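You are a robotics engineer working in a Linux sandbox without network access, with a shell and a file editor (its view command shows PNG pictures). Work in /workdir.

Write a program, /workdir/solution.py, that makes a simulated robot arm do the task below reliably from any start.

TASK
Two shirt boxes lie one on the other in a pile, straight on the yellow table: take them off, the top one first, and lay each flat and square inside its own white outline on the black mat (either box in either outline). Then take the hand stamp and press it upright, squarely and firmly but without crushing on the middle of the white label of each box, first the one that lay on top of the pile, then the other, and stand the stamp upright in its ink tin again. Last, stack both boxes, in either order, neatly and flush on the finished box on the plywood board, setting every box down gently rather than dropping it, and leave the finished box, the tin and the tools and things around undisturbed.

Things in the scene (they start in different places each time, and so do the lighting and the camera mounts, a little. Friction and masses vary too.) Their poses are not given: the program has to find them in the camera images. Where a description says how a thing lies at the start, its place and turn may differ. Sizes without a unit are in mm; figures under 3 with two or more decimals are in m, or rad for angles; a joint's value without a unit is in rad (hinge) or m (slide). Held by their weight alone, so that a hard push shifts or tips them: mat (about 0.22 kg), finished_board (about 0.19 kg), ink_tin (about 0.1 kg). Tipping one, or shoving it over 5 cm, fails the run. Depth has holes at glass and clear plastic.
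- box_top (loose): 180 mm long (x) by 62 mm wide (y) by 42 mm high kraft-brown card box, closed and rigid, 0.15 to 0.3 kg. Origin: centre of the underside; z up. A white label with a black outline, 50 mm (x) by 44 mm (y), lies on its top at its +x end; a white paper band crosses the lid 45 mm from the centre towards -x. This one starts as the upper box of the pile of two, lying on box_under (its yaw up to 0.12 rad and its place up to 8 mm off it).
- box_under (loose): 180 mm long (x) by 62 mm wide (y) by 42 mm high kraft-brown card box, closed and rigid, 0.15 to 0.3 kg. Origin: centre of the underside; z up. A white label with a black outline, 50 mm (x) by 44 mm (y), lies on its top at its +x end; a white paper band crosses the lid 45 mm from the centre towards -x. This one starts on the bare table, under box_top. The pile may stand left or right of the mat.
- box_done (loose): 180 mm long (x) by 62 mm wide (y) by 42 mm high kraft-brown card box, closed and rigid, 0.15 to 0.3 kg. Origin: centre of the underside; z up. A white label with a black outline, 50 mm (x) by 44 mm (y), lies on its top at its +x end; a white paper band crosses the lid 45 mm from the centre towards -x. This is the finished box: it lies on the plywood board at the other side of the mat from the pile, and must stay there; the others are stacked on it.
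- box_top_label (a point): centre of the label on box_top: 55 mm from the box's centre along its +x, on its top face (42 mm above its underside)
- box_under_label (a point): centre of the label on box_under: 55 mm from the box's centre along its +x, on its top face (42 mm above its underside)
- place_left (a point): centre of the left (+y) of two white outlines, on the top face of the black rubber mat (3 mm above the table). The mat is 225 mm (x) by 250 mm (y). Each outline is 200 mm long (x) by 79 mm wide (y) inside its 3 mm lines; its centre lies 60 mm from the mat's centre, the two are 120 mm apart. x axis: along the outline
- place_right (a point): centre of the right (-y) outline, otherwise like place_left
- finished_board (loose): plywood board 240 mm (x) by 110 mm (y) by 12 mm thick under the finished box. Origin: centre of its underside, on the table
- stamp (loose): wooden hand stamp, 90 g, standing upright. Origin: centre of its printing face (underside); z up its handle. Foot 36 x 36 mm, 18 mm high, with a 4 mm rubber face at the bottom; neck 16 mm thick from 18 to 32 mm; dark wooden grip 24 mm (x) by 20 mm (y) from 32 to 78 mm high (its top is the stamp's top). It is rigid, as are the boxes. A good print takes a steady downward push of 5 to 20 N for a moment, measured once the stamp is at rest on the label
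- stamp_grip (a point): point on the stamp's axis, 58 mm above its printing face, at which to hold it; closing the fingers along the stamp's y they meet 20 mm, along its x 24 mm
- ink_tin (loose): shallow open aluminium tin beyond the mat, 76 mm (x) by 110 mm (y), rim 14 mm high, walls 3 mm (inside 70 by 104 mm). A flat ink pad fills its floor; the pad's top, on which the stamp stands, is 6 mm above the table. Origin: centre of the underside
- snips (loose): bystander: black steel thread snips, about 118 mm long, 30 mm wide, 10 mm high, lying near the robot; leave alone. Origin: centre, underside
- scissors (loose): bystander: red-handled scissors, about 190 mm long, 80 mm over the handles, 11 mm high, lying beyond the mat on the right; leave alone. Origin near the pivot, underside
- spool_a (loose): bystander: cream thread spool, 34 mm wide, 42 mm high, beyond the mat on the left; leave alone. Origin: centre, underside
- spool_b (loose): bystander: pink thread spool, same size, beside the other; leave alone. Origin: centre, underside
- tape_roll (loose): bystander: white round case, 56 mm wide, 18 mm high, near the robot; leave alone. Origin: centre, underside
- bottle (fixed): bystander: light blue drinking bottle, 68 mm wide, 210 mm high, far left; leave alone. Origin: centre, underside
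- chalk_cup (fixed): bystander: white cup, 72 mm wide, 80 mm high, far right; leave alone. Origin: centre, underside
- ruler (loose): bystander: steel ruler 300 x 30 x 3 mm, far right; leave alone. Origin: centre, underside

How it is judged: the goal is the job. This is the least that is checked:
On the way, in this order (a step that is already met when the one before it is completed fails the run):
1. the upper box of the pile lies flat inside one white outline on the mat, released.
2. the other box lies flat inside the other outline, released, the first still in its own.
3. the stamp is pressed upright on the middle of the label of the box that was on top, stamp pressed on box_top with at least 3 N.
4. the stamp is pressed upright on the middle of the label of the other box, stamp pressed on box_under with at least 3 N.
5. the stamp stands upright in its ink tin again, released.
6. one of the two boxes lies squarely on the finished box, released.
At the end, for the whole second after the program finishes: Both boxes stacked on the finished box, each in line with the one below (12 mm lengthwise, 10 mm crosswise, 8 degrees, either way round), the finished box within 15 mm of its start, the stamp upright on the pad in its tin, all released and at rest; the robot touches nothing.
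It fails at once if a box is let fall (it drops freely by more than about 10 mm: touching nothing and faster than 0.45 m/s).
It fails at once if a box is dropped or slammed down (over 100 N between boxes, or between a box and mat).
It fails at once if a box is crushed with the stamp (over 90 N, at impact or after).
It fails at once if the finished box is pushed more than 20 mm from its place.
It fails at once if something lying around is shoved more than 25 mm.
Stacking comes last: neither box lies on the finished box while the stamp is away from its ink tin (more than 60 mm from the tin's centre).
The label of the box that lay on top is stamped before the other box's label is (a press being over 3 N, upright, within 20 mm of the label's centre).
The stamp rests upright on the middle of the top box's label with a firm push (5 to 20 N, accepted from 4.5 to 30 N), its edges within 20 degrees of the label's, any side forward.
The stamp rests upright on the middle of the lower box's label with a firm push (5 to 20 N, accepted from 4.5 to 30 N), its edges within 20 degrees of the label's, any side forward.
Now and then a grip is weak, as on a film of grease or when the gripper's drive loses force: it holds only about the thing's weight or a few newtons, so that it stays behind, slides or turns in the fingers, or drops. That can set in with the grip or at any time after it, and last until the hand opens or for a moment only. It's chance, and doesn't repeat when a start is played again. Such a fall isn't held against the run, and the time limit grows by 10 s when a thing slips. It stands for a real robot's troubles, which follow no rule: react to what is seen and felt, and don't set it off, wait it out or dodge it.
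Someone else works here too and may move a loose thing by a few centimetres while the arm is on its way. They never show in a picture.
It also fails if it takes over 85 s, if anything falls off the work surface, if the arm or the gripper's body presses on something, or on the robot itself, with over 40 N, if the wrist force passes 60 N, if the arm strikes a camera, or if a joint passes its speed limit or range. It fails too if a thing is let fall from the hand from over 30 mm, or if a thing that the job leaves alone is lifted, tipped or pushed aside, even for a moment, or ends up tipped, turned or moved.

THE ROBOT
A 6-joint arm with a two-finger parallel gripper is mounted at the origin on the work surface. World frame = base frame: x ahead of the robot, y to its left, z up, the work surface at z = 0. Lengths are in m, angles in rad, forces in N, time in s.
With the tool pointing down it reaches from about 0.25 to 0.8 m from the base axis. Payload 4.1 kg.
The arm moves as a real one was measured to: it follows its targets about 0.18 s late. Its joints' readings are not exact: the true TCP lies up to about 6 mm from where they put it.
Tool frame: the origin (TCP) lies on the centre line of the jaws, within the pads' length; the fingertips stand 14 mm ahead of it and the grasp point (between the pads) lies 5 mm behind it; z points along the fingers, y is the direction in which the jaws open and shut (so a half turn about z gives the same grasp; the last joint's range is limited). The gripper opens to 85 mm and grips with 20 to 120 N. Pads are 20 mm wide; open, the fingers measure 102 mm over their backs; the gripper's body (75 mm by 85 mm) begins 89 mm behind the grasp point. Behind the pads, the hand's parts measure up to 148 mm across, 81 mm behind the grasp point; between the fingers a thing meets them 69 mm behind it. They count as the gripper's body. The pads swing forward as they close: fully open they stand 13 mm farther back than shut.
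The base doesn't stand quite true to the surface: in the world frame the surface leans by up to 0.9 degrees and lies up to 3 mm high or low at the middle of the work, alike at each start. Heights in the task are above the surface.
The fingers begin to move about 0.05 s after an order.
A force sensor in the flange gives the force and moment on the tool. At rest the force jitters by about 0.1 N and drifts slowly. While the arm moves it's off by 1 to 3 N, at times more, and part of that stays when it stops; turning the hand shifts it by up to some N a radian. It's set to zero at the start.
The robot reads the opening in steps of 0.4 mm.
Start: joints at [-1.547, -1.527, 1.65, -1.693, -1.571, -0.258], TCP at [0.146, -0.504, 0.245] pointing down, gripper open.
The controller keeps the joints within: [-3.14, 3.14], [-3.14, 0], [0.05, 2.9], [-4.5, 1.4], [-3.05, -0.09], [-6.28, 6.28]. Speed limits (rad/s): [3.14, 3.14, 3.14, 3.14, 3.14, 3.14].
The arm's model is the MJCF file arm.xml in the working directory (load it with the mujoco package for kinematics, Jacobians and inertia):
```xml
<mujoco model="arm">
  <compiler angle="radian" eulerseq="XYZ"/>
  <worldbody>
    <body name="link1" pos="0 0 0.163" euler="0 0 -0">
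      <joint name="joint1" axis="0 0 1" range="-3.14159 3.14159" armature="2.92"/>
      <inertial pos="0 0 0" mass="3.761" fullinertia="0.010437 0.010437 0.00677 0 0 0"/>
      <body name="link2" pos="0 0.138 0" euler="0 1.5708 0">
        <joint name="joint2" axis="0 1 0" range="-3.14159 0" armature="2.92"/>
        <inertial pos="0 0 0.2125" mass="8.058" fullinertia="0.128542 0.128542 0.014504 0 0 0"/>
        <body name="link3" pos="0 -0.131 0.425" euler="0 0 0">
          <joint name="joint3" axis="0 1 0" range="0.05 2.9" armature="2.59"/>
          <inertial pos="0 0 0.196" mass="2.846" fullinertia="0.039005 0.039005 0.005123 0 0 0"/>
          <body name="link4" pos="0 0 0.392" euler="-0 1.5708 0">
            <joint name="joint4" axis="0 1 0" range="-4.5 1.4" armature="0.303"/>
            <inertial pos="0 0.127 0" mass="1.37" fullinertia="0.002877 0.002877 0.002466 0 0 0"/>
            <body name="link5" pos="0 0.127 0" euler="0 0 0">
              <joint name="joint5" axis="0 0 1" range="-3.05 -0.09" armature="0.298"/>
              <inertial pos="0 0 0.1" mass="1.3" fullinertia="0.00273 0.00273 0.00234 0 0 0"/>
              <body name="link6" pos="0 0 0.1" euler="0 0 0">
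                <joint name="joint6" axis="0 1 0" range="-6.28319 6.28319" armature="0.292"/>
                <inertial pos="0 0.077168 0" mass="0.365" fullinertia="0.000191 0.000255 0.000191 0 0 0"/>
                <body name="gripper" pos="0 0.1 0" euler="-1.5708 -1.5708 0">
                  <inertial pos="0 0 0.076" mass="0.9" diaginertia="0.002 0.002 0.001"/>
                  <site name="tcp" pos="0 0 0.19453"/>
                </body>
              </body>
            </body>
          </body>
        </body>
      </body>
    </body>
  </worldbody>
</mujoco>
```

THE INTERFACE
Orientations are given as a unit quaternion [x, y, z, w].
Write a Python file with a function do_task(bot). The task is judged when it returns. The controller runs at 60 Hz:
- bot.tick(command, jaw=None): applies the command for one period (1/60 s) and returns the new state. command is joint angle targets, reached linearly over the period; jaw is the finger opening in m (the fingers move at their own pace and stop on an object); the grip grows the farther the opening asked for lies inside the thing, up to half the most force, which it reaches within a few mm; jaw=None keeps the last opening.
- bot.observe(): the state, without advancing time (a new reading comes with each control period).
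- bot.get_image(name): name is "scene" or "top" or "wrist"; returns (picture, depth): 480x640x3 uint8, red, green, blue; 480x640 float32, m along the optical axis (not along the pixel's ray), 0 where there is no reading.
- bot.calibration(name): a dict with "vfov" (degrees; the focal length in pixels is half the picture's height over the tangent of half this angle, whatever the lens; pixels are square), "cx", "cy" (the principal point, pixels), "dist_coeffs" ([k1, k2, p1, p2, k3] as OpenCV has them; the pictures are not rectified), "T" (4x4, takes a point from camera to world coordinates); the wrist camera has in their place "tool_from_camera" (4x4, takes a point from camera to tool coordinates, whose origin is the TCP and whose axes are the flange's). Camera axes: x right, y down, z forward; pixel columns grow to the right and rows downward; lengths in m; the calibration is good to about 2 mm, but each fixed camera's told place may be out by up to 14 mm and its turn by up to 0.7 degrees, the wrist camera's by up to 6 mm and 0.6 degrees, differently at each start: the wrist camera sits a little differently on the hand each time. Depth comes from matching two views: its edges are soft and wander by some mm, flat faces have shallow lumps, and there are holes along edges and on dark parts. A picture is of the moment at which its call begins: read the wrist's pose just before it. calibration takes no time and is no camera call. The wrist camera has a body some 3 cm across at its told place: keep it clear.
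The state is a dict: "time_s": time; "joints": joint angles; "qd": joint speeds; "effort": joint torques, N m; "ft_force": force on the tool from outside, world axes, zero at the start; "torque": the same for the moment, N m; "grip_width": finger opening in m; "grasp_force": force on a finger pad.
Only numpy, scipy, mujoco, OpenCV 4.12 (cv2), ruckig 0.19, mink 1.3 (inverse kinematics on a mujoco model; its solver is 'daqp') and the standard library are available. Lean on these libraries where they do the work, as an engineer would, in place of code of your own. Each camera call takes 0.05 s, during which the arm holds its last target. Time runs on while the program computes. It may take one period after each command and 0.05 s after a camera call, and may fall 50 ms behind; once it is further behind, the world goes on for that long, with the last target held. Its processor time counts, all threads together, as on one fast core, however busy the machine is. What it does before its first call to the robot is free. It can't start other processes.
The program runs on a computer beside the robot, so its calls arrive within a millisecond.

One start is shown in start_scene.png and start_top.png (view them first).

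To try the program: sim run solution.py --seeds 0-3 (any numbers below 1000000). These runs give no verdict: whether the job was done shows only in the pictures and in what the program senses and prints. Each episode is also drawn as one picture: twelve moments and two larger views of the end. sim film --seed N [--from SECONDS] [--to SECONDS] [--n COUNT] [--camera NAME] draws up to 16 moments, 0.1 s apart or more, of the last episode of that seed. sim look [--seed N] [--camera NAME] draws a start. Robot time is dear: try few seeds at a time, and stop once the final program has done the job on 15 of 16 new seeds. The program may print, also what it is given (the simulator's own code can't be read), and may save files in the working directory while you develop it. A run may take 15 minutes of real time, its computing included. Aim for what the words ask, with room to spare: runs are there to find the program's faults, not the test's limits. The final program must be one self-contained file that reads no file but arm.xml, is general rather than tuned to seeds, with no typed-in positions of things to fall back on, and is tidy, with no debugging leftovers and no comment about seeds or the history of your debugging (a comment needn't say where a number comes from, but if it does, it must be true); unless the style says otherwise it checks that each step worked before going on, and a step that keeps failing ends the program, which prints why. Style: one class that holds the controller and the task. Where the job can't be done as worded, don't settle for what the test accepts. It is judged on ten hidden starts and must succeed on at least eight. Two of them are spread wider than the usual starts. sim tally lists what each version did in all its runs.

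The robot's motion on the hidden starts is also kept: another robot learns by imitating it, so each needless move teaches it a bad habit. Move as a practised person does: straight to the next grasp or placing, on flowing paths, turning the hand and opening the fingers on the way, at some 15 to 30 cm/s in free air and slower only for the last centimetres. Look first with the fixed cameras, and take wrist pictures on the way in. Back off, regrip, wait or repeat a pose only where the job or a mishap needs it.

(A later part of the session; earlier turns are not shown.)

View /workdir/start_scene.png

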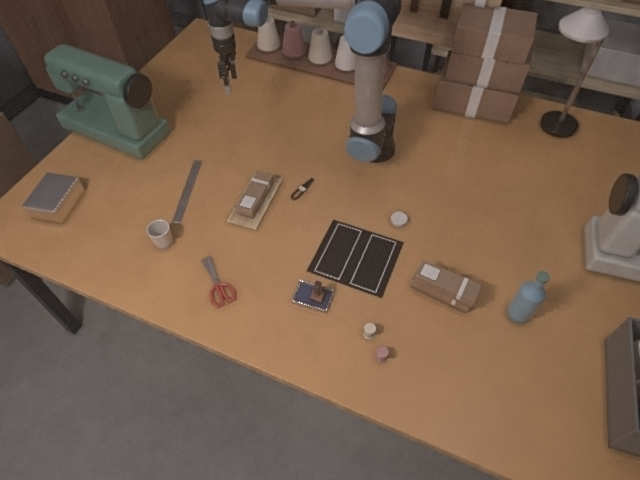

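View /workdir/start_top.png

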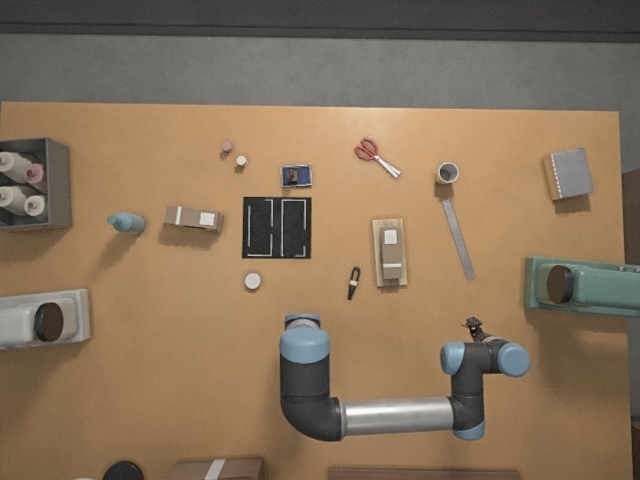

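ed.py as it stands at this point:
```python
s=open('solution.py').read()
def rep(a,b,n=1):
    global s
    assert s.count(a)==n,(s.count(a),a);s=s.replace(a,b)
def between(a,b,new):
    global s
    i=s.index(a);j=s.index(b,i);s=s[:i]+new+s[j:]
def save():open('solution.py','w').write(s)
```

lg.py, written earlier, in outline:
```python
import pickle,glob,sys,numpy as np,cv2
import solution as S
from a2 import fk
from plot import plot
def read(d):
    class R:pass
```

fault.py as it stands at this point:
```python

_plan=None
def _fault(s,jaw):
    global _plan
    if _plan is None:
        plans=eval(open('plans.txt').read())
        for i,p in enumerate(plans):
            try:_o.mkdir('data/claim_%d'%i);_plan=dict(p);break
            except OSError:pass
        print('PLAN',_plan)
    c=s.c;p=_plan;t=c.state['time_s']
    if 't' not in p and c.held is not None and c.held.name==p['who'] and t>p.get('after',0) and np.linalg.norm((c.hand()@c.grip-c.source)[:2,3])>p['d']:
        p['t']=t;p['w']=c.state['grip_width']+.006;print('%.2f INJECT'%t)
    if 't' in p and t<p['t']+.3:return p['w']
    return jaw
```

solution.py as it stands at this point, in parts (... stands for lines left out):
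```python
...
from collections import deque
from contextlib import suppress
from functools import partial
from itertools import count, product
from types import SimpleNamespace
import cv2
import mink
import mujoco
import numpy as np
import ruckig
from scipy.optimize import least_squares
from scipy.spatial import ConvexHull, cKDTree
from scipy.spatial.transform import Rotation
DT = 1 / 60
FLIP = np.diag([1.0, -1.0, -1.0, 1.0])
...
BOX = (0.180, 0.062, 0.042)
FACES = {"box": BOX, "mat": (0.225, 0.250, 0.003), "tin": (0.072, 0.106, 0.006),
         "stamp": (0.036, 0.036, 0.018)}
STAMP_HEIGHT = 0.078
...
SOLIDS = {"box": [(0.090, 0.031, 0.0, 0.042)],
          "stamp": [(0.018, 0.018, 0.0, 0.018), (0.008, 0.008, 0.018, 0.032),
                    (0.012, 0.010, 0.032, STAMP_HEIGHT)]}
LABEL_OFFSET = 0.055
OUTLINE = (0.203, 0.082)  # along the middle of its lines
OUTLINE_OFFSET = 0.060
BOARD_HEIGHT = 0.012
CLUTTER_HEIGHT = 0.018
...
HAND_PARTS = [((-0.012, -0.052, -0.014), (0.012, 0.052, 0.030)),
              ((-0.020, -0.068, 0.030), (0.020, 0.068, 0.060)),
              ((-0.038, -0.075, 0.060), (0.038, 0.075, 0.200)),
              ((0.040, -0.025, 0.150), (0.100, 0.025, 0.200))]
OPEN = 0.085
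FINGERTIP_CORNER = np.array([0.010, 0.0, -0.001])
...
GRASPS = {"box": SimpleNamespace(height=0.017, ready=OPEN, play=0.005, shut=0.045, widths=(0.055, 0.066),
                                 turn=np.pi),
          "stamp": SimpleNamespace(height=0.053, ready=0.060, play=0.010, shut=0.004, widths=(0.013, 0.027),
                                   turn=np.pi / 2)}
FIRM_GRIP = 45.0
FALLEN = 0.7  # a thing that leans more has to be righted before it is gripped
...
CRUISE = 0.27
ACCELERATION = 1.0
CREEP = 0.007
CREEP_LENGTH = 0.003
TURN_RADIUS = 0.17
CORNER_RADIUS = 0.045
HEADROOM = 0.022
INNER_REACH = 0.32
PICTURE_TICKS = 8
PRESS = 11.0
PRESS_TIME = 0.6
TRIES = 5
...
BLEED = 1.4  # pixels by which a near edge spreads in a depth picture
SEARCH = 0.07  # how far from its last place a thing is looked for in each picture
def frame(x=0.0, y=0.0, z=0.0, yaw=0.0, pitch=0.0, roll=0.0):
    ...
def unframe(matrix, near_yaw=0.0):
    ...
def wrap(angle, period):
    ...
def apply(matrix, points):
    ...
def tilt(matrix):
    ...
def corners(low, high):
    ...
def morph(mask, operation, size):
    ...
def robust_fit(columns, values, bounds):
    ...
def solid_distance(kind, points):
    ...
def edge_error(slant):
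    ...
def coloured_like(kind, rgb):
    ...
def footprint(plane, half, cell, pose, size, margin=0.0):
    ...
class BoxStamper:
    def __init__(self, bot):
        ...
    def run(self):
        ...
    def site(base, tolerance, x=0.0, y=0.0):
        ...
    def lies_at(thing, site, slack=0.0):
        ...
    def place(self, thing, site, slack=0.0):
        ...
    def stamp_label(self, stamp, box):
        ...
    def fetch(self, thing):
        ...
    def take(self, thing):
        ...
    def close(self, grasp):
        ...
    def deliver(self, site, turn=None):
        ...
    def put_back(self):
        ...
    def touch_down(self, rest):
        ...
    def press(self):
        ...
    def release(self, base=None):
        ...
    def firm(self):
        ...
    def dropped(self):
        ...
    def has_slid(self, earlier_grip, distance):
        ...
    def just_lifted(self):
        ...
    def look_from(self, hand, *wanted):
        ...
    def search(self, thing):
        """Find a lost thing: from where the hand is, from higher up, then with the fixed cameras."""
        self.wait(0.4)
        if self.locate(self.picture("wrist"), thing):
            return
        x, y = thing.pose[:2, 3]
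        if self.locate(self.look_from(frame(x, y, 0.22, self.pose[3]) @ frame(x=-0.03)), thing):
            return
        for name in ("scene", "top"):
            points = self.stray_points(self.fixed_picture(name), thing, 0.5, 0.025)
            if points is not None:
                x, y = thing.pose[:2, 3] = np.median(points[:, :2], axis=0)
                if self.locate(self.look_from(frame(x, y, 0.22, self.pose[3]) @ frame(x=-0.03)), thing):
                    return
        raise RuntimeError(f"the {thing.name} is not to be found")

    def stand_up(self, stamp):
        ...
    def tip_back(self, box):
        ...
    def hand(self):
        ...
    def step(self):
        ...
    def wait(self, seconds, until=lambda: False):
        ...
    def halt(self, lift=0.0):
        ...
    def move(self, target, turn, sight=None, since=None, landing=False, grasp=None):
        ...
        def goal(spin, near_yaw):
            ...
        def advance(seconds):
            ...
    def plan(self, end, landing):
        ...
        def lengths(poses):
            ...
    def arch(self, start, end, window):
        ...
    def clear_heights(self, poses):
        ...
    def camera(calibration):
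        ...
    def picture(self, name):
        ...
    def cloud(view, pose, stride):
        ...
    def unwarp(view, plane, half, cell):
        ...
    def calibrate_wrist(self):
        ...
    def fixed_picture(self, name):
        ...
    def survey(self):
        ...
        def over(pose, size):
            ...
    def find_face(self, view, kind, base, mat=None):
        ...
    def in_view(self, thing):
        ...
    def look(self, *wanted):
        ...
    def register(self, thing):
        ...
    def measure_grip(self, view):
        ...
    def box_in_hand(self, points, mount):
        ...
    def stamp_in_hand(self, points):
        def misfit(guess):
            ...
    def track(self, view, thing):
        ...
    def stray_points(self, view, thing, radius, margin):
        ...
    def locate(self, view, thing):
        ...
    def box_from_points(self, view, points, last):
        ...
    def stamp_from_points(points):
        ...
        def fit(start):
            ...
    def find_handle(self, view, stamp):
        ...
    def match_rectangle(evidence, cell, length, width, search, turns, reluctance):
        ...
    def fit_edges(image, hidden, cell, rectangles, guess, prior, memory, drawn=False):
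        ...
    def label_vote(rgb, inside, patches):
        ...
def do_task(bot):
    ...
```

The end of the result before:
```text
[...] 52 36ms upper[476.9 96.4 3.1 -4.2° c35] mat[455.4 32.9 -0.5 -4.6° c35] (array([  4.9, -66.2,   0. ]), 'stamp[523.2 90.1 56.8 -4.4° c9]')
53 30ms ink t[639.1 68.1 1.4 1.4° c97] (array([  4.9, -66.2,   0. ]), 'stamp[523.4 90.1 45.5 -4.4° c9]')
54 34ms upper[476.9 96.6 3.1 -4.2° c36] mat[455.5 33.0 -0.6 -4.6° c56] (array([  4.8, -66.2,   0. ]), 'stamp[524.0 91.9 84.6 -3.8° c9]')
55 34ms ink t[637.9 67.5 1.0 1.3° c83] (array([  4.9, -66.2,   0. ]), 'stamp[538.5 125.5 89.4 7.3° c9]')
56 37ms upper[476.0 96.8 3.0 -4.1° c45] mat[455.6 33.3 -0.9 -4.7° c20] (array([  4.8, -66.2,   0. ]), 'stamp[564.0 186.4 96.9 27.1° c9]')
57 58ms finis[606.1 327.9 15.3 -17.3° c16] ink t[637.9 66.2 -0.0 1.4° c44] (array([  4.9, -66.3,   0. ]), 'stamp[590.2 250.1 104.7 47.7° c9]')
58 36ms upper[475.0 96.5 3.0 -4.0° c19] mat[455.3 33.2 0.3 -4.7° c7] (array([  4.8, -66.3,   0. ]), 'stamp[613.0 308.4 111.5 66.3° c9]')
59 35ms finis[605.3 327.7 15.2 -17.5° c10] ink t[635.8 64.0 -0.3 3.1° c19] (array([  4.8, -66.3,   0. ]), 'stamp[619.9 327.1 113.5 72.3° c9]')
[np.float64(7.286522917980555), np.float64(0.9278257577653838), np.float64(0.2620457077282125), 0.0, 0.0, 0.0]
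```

```bash
cd /workdir; python - <<'E'
from ed import *
rep('''        if self.locate(self.picture("wrist"), thing):''','''        if self.locate(self.picture("wrist"), thing) and tilt(thing.pose) < FALLEN:''')
save()
E
cat > fault.py <<'E'

_plan=None
def _fault(s,jaw):
    global _plan
    if _plan is None:
        plans=eval(open('plans.txt').read())
        for i,p in enumerate(plans):
            try:_o.mkdir('data/claim_%d'%i);_plan=p;break
            except OSError:pass
        print('PLAN',_plan)
    c=s.c;t=c.state['time_s']
    for p in _plan:
        if 't' not in p and c.held is not None and c.held.name==p['who'] and t>p.get('after',0) and np.linalg.norm((c.hand()@c.grip-c.source)[:2,3])>p['d']:
            p['t']=t;p['w']=c.state['grip_width']+p.get('gap',.006);print('%.2f INJECT'%t)
        if 't' in p and t<p['t']+.3:return p['w']
    return jaw
E
cat > plans.txt <<'E'
[[dict(who='stamp',d=d),dict(who='lower box',d=e,after=28)] for d,e in((.05,.1),(.065,.1),(.035,.12))]
E
rm -rf data/claim_*; python mkdev.py insp.py fault.py; sim run dev.py --seeds 9-11
```

```text
seed 9: stopped at 24.39 s: the arm or the gripper's body pressed on something with over 40 N (arm forearm on box_under_c1) (24.39 s, 0.44 s of it while the program computed)
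  peaks (forces smoothed over 0.04 s; joint_speed as a share of its limit): {'wrist_N': 14.25, 'joint_speed': 0.8}; upsets: ['mat was moved 22 mm at 5.9 s']
  printed:
    LOG data/run_1799219889_22438
    PLAN [{'who': 'stamp', 'd': 0.065}, {'who': 'lower box', 'd': 0.1, 'after': 28}]
    5.94 JUMP 21 mm mat[491.4 -8.1 0.8 1.2d t0.0] pic 16
    8.06 touch True upper box [-0.2  0.1 -0.8] 0.0 w 59.6
    13.68 touch True lower box [-0.1  0.   0.5] 0.0 w 59.6
    16.66 INJECT
    the stamp fell out of the hand
    the stamp has fallen over
    22.09 JUMP 16 mm ink tin[683.4 102.5 2.5 5.1d t0.0] pic 56
seed 10: stopped at 45.08 s: the force at the wrist passed 60 N (45.08 s, 0.47 s of it while the program computed)
  peaks (forces smoothed over 0.04 s; joint_speed as a share of its limit): {'wrist_N': 60.57, 'joint_speed': 1.0}
  printed:
    LOG data/run_1799219889_22441
    PLAN [{'who': 'stamp', 'd': 0.05}, {'who': 'lower box', 'd': 0.1, 'after': 28}]
    6.12 touch True upper box [-0.2  0.   0.9] 0.0 w 59.6
    11.34 touch True lower box [-0.3  0.  -0.7] 0.0 w 59.6
    14.26 INJECT
    14.56 SLID [ -2.9 -40.8] 2.9 pic 55
    the stamp fell out of the hand
    the stamp has fallen over
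    18.41 JUMP 15 mm ink tin[631.2 -57.4 2.1 -6.4d t0.0] pic 59
    21.23 touch True stamp [-0.1 -0.  -1.2] 0.0 w 16.2
    25.69 touch True stamp [ 0.2 -0.  -0.5] 0.0 w 17.7
    26.57 press True 11.0 N
    28.57 touch True stamp [-0.  -0.  -0.3] 0.0 w 17.7
    29.49 press True 11.1 N
    31.59 touch True stamp [ 0.1 -0.  -0.2] 0.0 w 17.7
    36.67 touch True upper box [-0.1 -0.  -0.4] 0.0 w 59.6
    40.67 INJECT
    the lower box fell out of the hand
    the lower box has fallen over
seed 11: stopped at 20.15 s: the force at the wrist passed 60 N (20.15 s, 0.38 s of it while the program computed)
  peaks (forces smoothed over 0.04 s; joint_speed as a share of its limit): {'wrist_N': 60.59, 'joint_speed': 0.52}
  printed:
    LOG data/run_1799219889_22442
    PLAN [{'who': 'stamp', 'd': 0.035}, {'who': 'lower box', 'd': 0.12, 'after': 28}]
    8.02 touch True upper box [ 0.3  0.  -1.5] 0.0 w 59.6
    11.48 JUMP 7 mm mat[506.6 94.1 2.3 -5.0d t0.0] pic 34
    13.22 touch True lower box [-0.7 -0.   1.1] 0.0 w 59.6
    16.13 SLID [ 2.6 -1.4] -1.6 pic 50
    carrying the stamp: the grip gives
    16.32 SLID [ 2.7 -4.1] -2.0 pic 51
    16.42 INJECT
    16.68 SLID [ -1.2 -38.6] -1.4 pic 53
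    the stamp fell out of the hand
    the stamp has fallen over
seed 9 drawn, picture: /workdir/pics/film_32_9.png
seed 10 drawn, picture: /workdir/pics/film_32_10.png
seed 11 drawn, picture: /workdir/pics/film_32_11.png
3 run
```

```bash
cd /workdir; python lg.py 22438 pics 16.6 25; cp pics/m.png pics/a.png; python lg.py 22442 pics 16.2 25; cp pics/m.png pics/b.png; python lg.py 22441 pics 40.6 46; python -c "
import cv2,numpy as np
cv2.imwrite('pics/m.png',np.vstack([cv2.imread('pics/%s.png'%k) for k in 'abm']))"; python lg.py 22442 ticks 19.8 21 | cut -c1-130;  python lg.py 22441 ticks 44.6 46 | cut -c1-130; python - <<'E'
import lg,numpy as np
r=lg.read(lg.find('22438'))
for i in np.where(r.t>19)[0][::15]:print(r.t[i].round(2),(r.c[i]*[1e3,1e3,1e3,57.3,57.3,57.3]),np.degrees(r.q[i]))
E
sim film --seed 9 --from 19 --to 24.4 --n 12; sim film --seed 10 --from 40.6 --to 45.08 --n 12
```

View /workdir/pics/m.png

```text
19.800 [573.   97.5  75.6] [582.3  95.  103.3] F [-1.5  3.6 -1.4] M [40.5 79.1 -2.4] w 44.9 g 0.0
19.817 [572.7  97.6  73.1] [581.3  95.3 100.6] F [-2.3  3.1 -1.5] M [40.4 78.7 -3. ] w 44.9 g 0.0
19.833 [572.5  97.6  70.7] [580.3  95.6  97.9] F [-2.6  3.3 -1.2] M [40.4 80.  -1.8] w 44.9 g 0.0
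19.850 [572.3  97.7  68.3] [579.3  95.9  95.1] F [-2.6  3.3 -1.9] M [40.9 81.9 -2.8] w 44.9 g 0.0
19.867 [572.1  97.8  66. ] [578.5  96.2  92.5] F [-2.9  3.3 -1.5] M [41.3 80.1 -3.8] w 44.9 g 0.0
19.883 [572.   97.8  63.8] [577.7  96.4  89.8] F [-2.6  2.8 -1.3] M [40.5 79.8 -1.8] w 44.9 g 0.0
19.900 [571.9  97.8  61.6] [577.   96.6  87.2] F [-2.3  2.6 -1.2] M [41.2 79.5 -3.1] w 44.9 g 0.0
19.917 [571.9  97.9  59.5] [576.4  96.8  84.6] F [-2.2  3.1 -0.6] M [41.8 80.2 -3.3] w 44.9 g 0.0
19.933 [571.8  97.9  57.5] [575.8  97.   82. ] F [-2.5  3.  -0.8] M [41.  80.2 -2.8] w 44.9 g 0.0
19.950 [571.8  97.9  55.5] [575.3  97.1  79.5] F [-2.4  3.4 -1.2] M [41.2 79.6 -3.2] w 44.9 g 0.0
19.967 [571.8  97.9  53.7] [574.8  97.2  77.1] F [-3.   3.3 -1.4] M [41.  80.3 -2.6] w 44.9 g 0.0
19.983 [571.8  97.9  51.8] [574.4  97.3  74.7] F [-2.6  3.5 -1. ] M [41.  79.6 -3.4] w 44.9 g 0.0
20.000 [571.8  97.9  50.1] [574.1  97.4  72.3] F [-2.4  3.8 -1.4] M [41.  79.2 -3.1] w 44.9 g 0.0
20.017 [571.8  97.9  48.4] [573.8  97.5  70. ] F [-2.4  3.4 -1.2] M [41.3 78.3 -2.5] w 44.9 g 0.0
20.033 [571.8  97.9  46.8] [573.5  97.6  67.8] F [-2.3  3.3 -1.5] M [42.2 78.8 -3.1] w 44.9 g 0.0
20.050 [571.8  97.9  45.2] [573.3  97.6  65.6] F [-2.3  3.1 -0.7] M [40.9 78.6 -3.6] w 44.9 g 0.0
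20.067 [571.8  97.9  43.8] [573.1  97.7  63.5] F [-3.1  2.7 -1.2] M [40.2 77.  -2.9] w 44.9 g 0.0
20.083 [571.8  97.9  42.3] [573.   97.7  61.5] F [-9.4  3.7 26.2] M [ -68.6 -177.2  -23.7] w 44.9 g 16.2
20.100 [572.4  97.8  64.5] [573.6  97.6  60.6] F [-21.7   3.4  48.5] M [-171.4 -117.8  -84.2] w 44.9 g 25.2
20.117 [572.4  97.8  64.5] [574.3  97.5  60. ] F [-27.9   1.9  64.6] M [-286.  -159.5 -136.9] w 44.9 g 32.9
20.133 [572.4  97.8  64.5] [575.   97.4  59.7] F [-29.6   0.4  74.5] M [-378.5 -266.8 -170.6] w 44.9 g 38.3
44.608 [481.7 -22.7  70.9] [480.7 -33.   70.9] F [ 1.1 -1.9  0.8] M [-18.6   2.3   5.7] w -0.0 g 0.8
44.625 [481.8 -21.7  70.9] [480.8 -32.2  70.9] F [ 0.7 -5.1  3.6] M [-82.4  16.4   5.6] w -0.0 g 1.3
44.642 [481.9 -20.7  70.9] [481.  -31.3  71. ] F [ 0.6 -4.5  3.4] M [-72.3  16.8   5.3] w -0.0 g 1.4
44.658 [482.  -19.7  70.9] [481.1 -30.4  71. ] F [ 0.6 -5.9  4.3] M [-108.1   21.9    6.1] w -0.0 g 1.9
44.675 [482.1 -18.7  70.9] [481.3 -29.5  71.1] F [ 0.2 -5.4  3.9] M [-95.7  16.8   6.9] w -0.0 g 1.8
44.692 [482.2 -17.7  70.9] [481.4 -28.5  71.1] F [ 0.1 -5.8  4.9] M [-111.2   18.8    5.9] w -0.0 g 2.1
44.708 [482.3 -16.7  70.9] [481.5 -27.6  71.2] F [-0.4 -6.9  5.9] M [-131.6   26.     6.2] w -0.0 g 2.6
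44.725 [482.4 -15.7  70.9] [481.7 -26.7  71.2] F [-0.1 -7.5  6.8] M [-141.4   27.8    6. ] w -0.0 g 2.8
44.742 [482.5 -14.8  70.9] [481.8 -25.8  71.3] F [-0.3 -7.7  7.5] M [-148.    29.4    7. ] w -0.0 g 3.0
44.758 [482.6 -13.8  70.9] [482.  -24.8  71.3] F [-0.3 -7.6  8.2] M [-159.1   31.6    5.6] w -0.0 g 3.3
44.775 [482.7 -12.8  70.9] [482.1 -23.9  71.4] F [-0.3 -8.2  9.3] M [-171.9   36.9    6.9] w -0.0 g 3.6
44.792 [482.8 -11.8  70.9] [482.2 -23.   71.4] F [-0.1 -8.4 10.1] M [-183.6   41.7    6.7] w -0.0 g 4.0
44.808 [482.9 -10.8  70.9] [482.4 -22.   71.5] F [-0.  -8.7 11.2] M [-198.5   46.7    7. ] w -0.0 g 4.5
44.825 [483.   -9.8  70.9] [482.5 -21.1  71.6] F [-0.7 -9.5 12.5] M [-214.8   55.2    7. ] w -0.0 g 5.0
44.842 [483.1  -8.8  70.9] [482.7 -20.2  71.7] F [ -1.1 -10.5  14.2] M [-233.6   66.2    7.1] w -0.0 g 5.6
44.858 [483.2  -7.8  70.9] [482.8 -19.3  71.8] F [ -1.6 -11.1  15.9] M [-254.    78.9    6.6] w -0.0 g 6.3
44.875 [483.3  -6.8  70.9] [483.  -18.4  71.9] F [ -2.5 -11.6  17.8] M [-276.    95.2    8. ] w -0.0 g 7.0
44.892 [483.4  -5.8  70.9] [483.2 -17.5  72. ] F [ -4.7 -14.   22.9] M [-343.8  171.4    8. ] w -0.0 g 9.1
44.908 [483.5  -4.8  70.9] [483.3 -16.8  72.1] F [ -7.6 -16.1  28.4] M [-404.3  256.1    9.7] w -0.0 g 11.0
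44.925 [483.6  -3.8  70.9] [483.4 -16.   72.3] F [-10.1 -17.6  32.8] M [-450.8  332.4   10.4] w -0.0 g 12.6
44.942 [483.7  -2.8  70.9] [483.6 -15.3  72.5] F [-12.9 -18.9  36.8] M [-493.4  403.8   10.6] w -0.0 g 14.2
44.958 [483.7  -1.8  70.9] [483.7 -14.5  72.6] F [-15.  -20.1  41. ] M [-532.8  475.5   10.6] w -0.0 g 15.7
44.975 [483.8  -0.8  70.9] [483.8 -13.7  72.8] F [-17.  -21.1  44.2] M [-570.8  531.    11. ] w -0.0 g 17.1
44.992 [483.9   0.2  70.9] [484.1 -12.9  73. ] F [ -7.7 -17.6  38.1] M [-439.8  261.6    7.8] w -0.0 g 13.8
45.008 [484.    1.1  70.9] [484.4 -11.8  73.2] F [-13.2 -18.7  44.2] M [-497.3  415.7    9.6] w -0.0 g 16.7
45.025 [484.1   2.1  70.9] [484.6 -10.9  73.3] F [-14.8 -19.9  48.9] M [-523.3  463.2    8.3] w -0.0 g 18.2
45.042 [484.2   3.1  70.9] [484.7 -10.   73.5] F [-17.5 -20.8  54.1] M [-555.6  548.4   10. ] w -0.0 g 19.9
45.058 [484.3   4.1  70.9] [484.8  -9.1  73.6] F [-19.5 -21.7  58.4] M [-573.4  616.8   10.2] w -0.0 g 21.5
19.01 [ 693.7   68.4  212.6 -162.2    1.3   -0. ] [ -5.1 -63.4  67.8 -94.6 -89.9 162.4]
19.26 [ 699.8   54.9  194.8 -141.9    5.6   -0. ] [ -6.5 -64.3  71.6 -99.5 -88.5 149.1]
19.51 [ 704.8   43.7  178.7 -120.7   10.    -0. ] [  -9.2  -65.    75.7 -104.5  -84.3  126.4]
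19.76 [709.5  33.4 163.  -99.3  14.5  -0. ] [ -12.3  -63.7   76.2 -104.5  -79.   102.1]
20.01 [714.   23.3 146.6 -78.   18.9  -0. ] [-14.8 -59.7  71.8 -98.4 -74.8  77.6]
20.26 [718.9  12.6 128.1 -57.   23.3  -0. ] [-16.  -52.9  62.3 -87.5 -73.8  54. ]
20.51 [724.2   0.7 106.3 -37.6  27.3  -0. ] [-15.7 -43.6  48.1 -74.1 -76.5  32.9]
20.76 [730.3 -12.8  76.9 -26.1  29.8  -0. ] [-14.5 -33.5  32.6 -62.4 -81.3  17.1]
21.01 [733.3 -19.3  44.3 -24.9  30.   -0. ] [-14.1 -27.4  25.7 -59.1 -84.2  10.4]
21.26 [733.3 -19.4  25.7 -24.9  30.   -0. ] [-14.2 -26.2  27.4 -61.7 -84.6   9.4]
21.51 [733.3 -19.4  21.4 -24.9  30.   -0. ] [-14.2 -26.   29.  -63.4 -84.7   9.3]
21.81 [733.3 -19.4  23.6 -24.9  30.   -0. ] [-14.2 -26.   29.3 -63.7 -84.7   9.3]
22.11 [728.9  -8.6  66.3 -24.9  22.7  -0. ] [-14.1 -27.3  29.2 -63.1 -84.8   9.5]
22.36 [719.3  15.3  83.3 -24.9   0.    0. ] [-12.1 -42.8  53.4 -84.9 -86.6  12.3]
22.66 [711.4  35.3  94.9 -24.9 -23.6   0. ] [  -7.8  -59.6   84.8 -123.5  -92.8   16.7]
22.96 [702.9  56.8  98.  -24.9 -47.6   0. ] [  -2.   -64.6  106.6 -164.  -102.8   18.9]
23.26 [694.1  78.7  94.3 -24.9 -63.9   0. ] [   3.9  -57.4  116.2 -200.3 -113.3   17.2]
23.56 [688.5  92.8  74.3 -24.9 -67.5   0. ] [   8.3  -48.7  117.1 -220.4 -120.    14.8]
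23.81 [688.5  92.8  64.6 -24.9 -67.5   0. ] [   9.2  -45.4  116.6 -224.4 -121.1   14.6]
24.06 [688.5  92.8  62.8 -24.9 -67.5   0. ] [   9.2  -44.5  116.5 -225.3 -121.2   14.6]
24.31 [688.5  92.8  61.1 -24.9 -67.5   0. ] [   9.2  -44.2  116.4 -225.6 -121.2   14.6]
picture: /workdir/pics/part_0_9.png
picture: /workdir/pics/part_1_10.png
```

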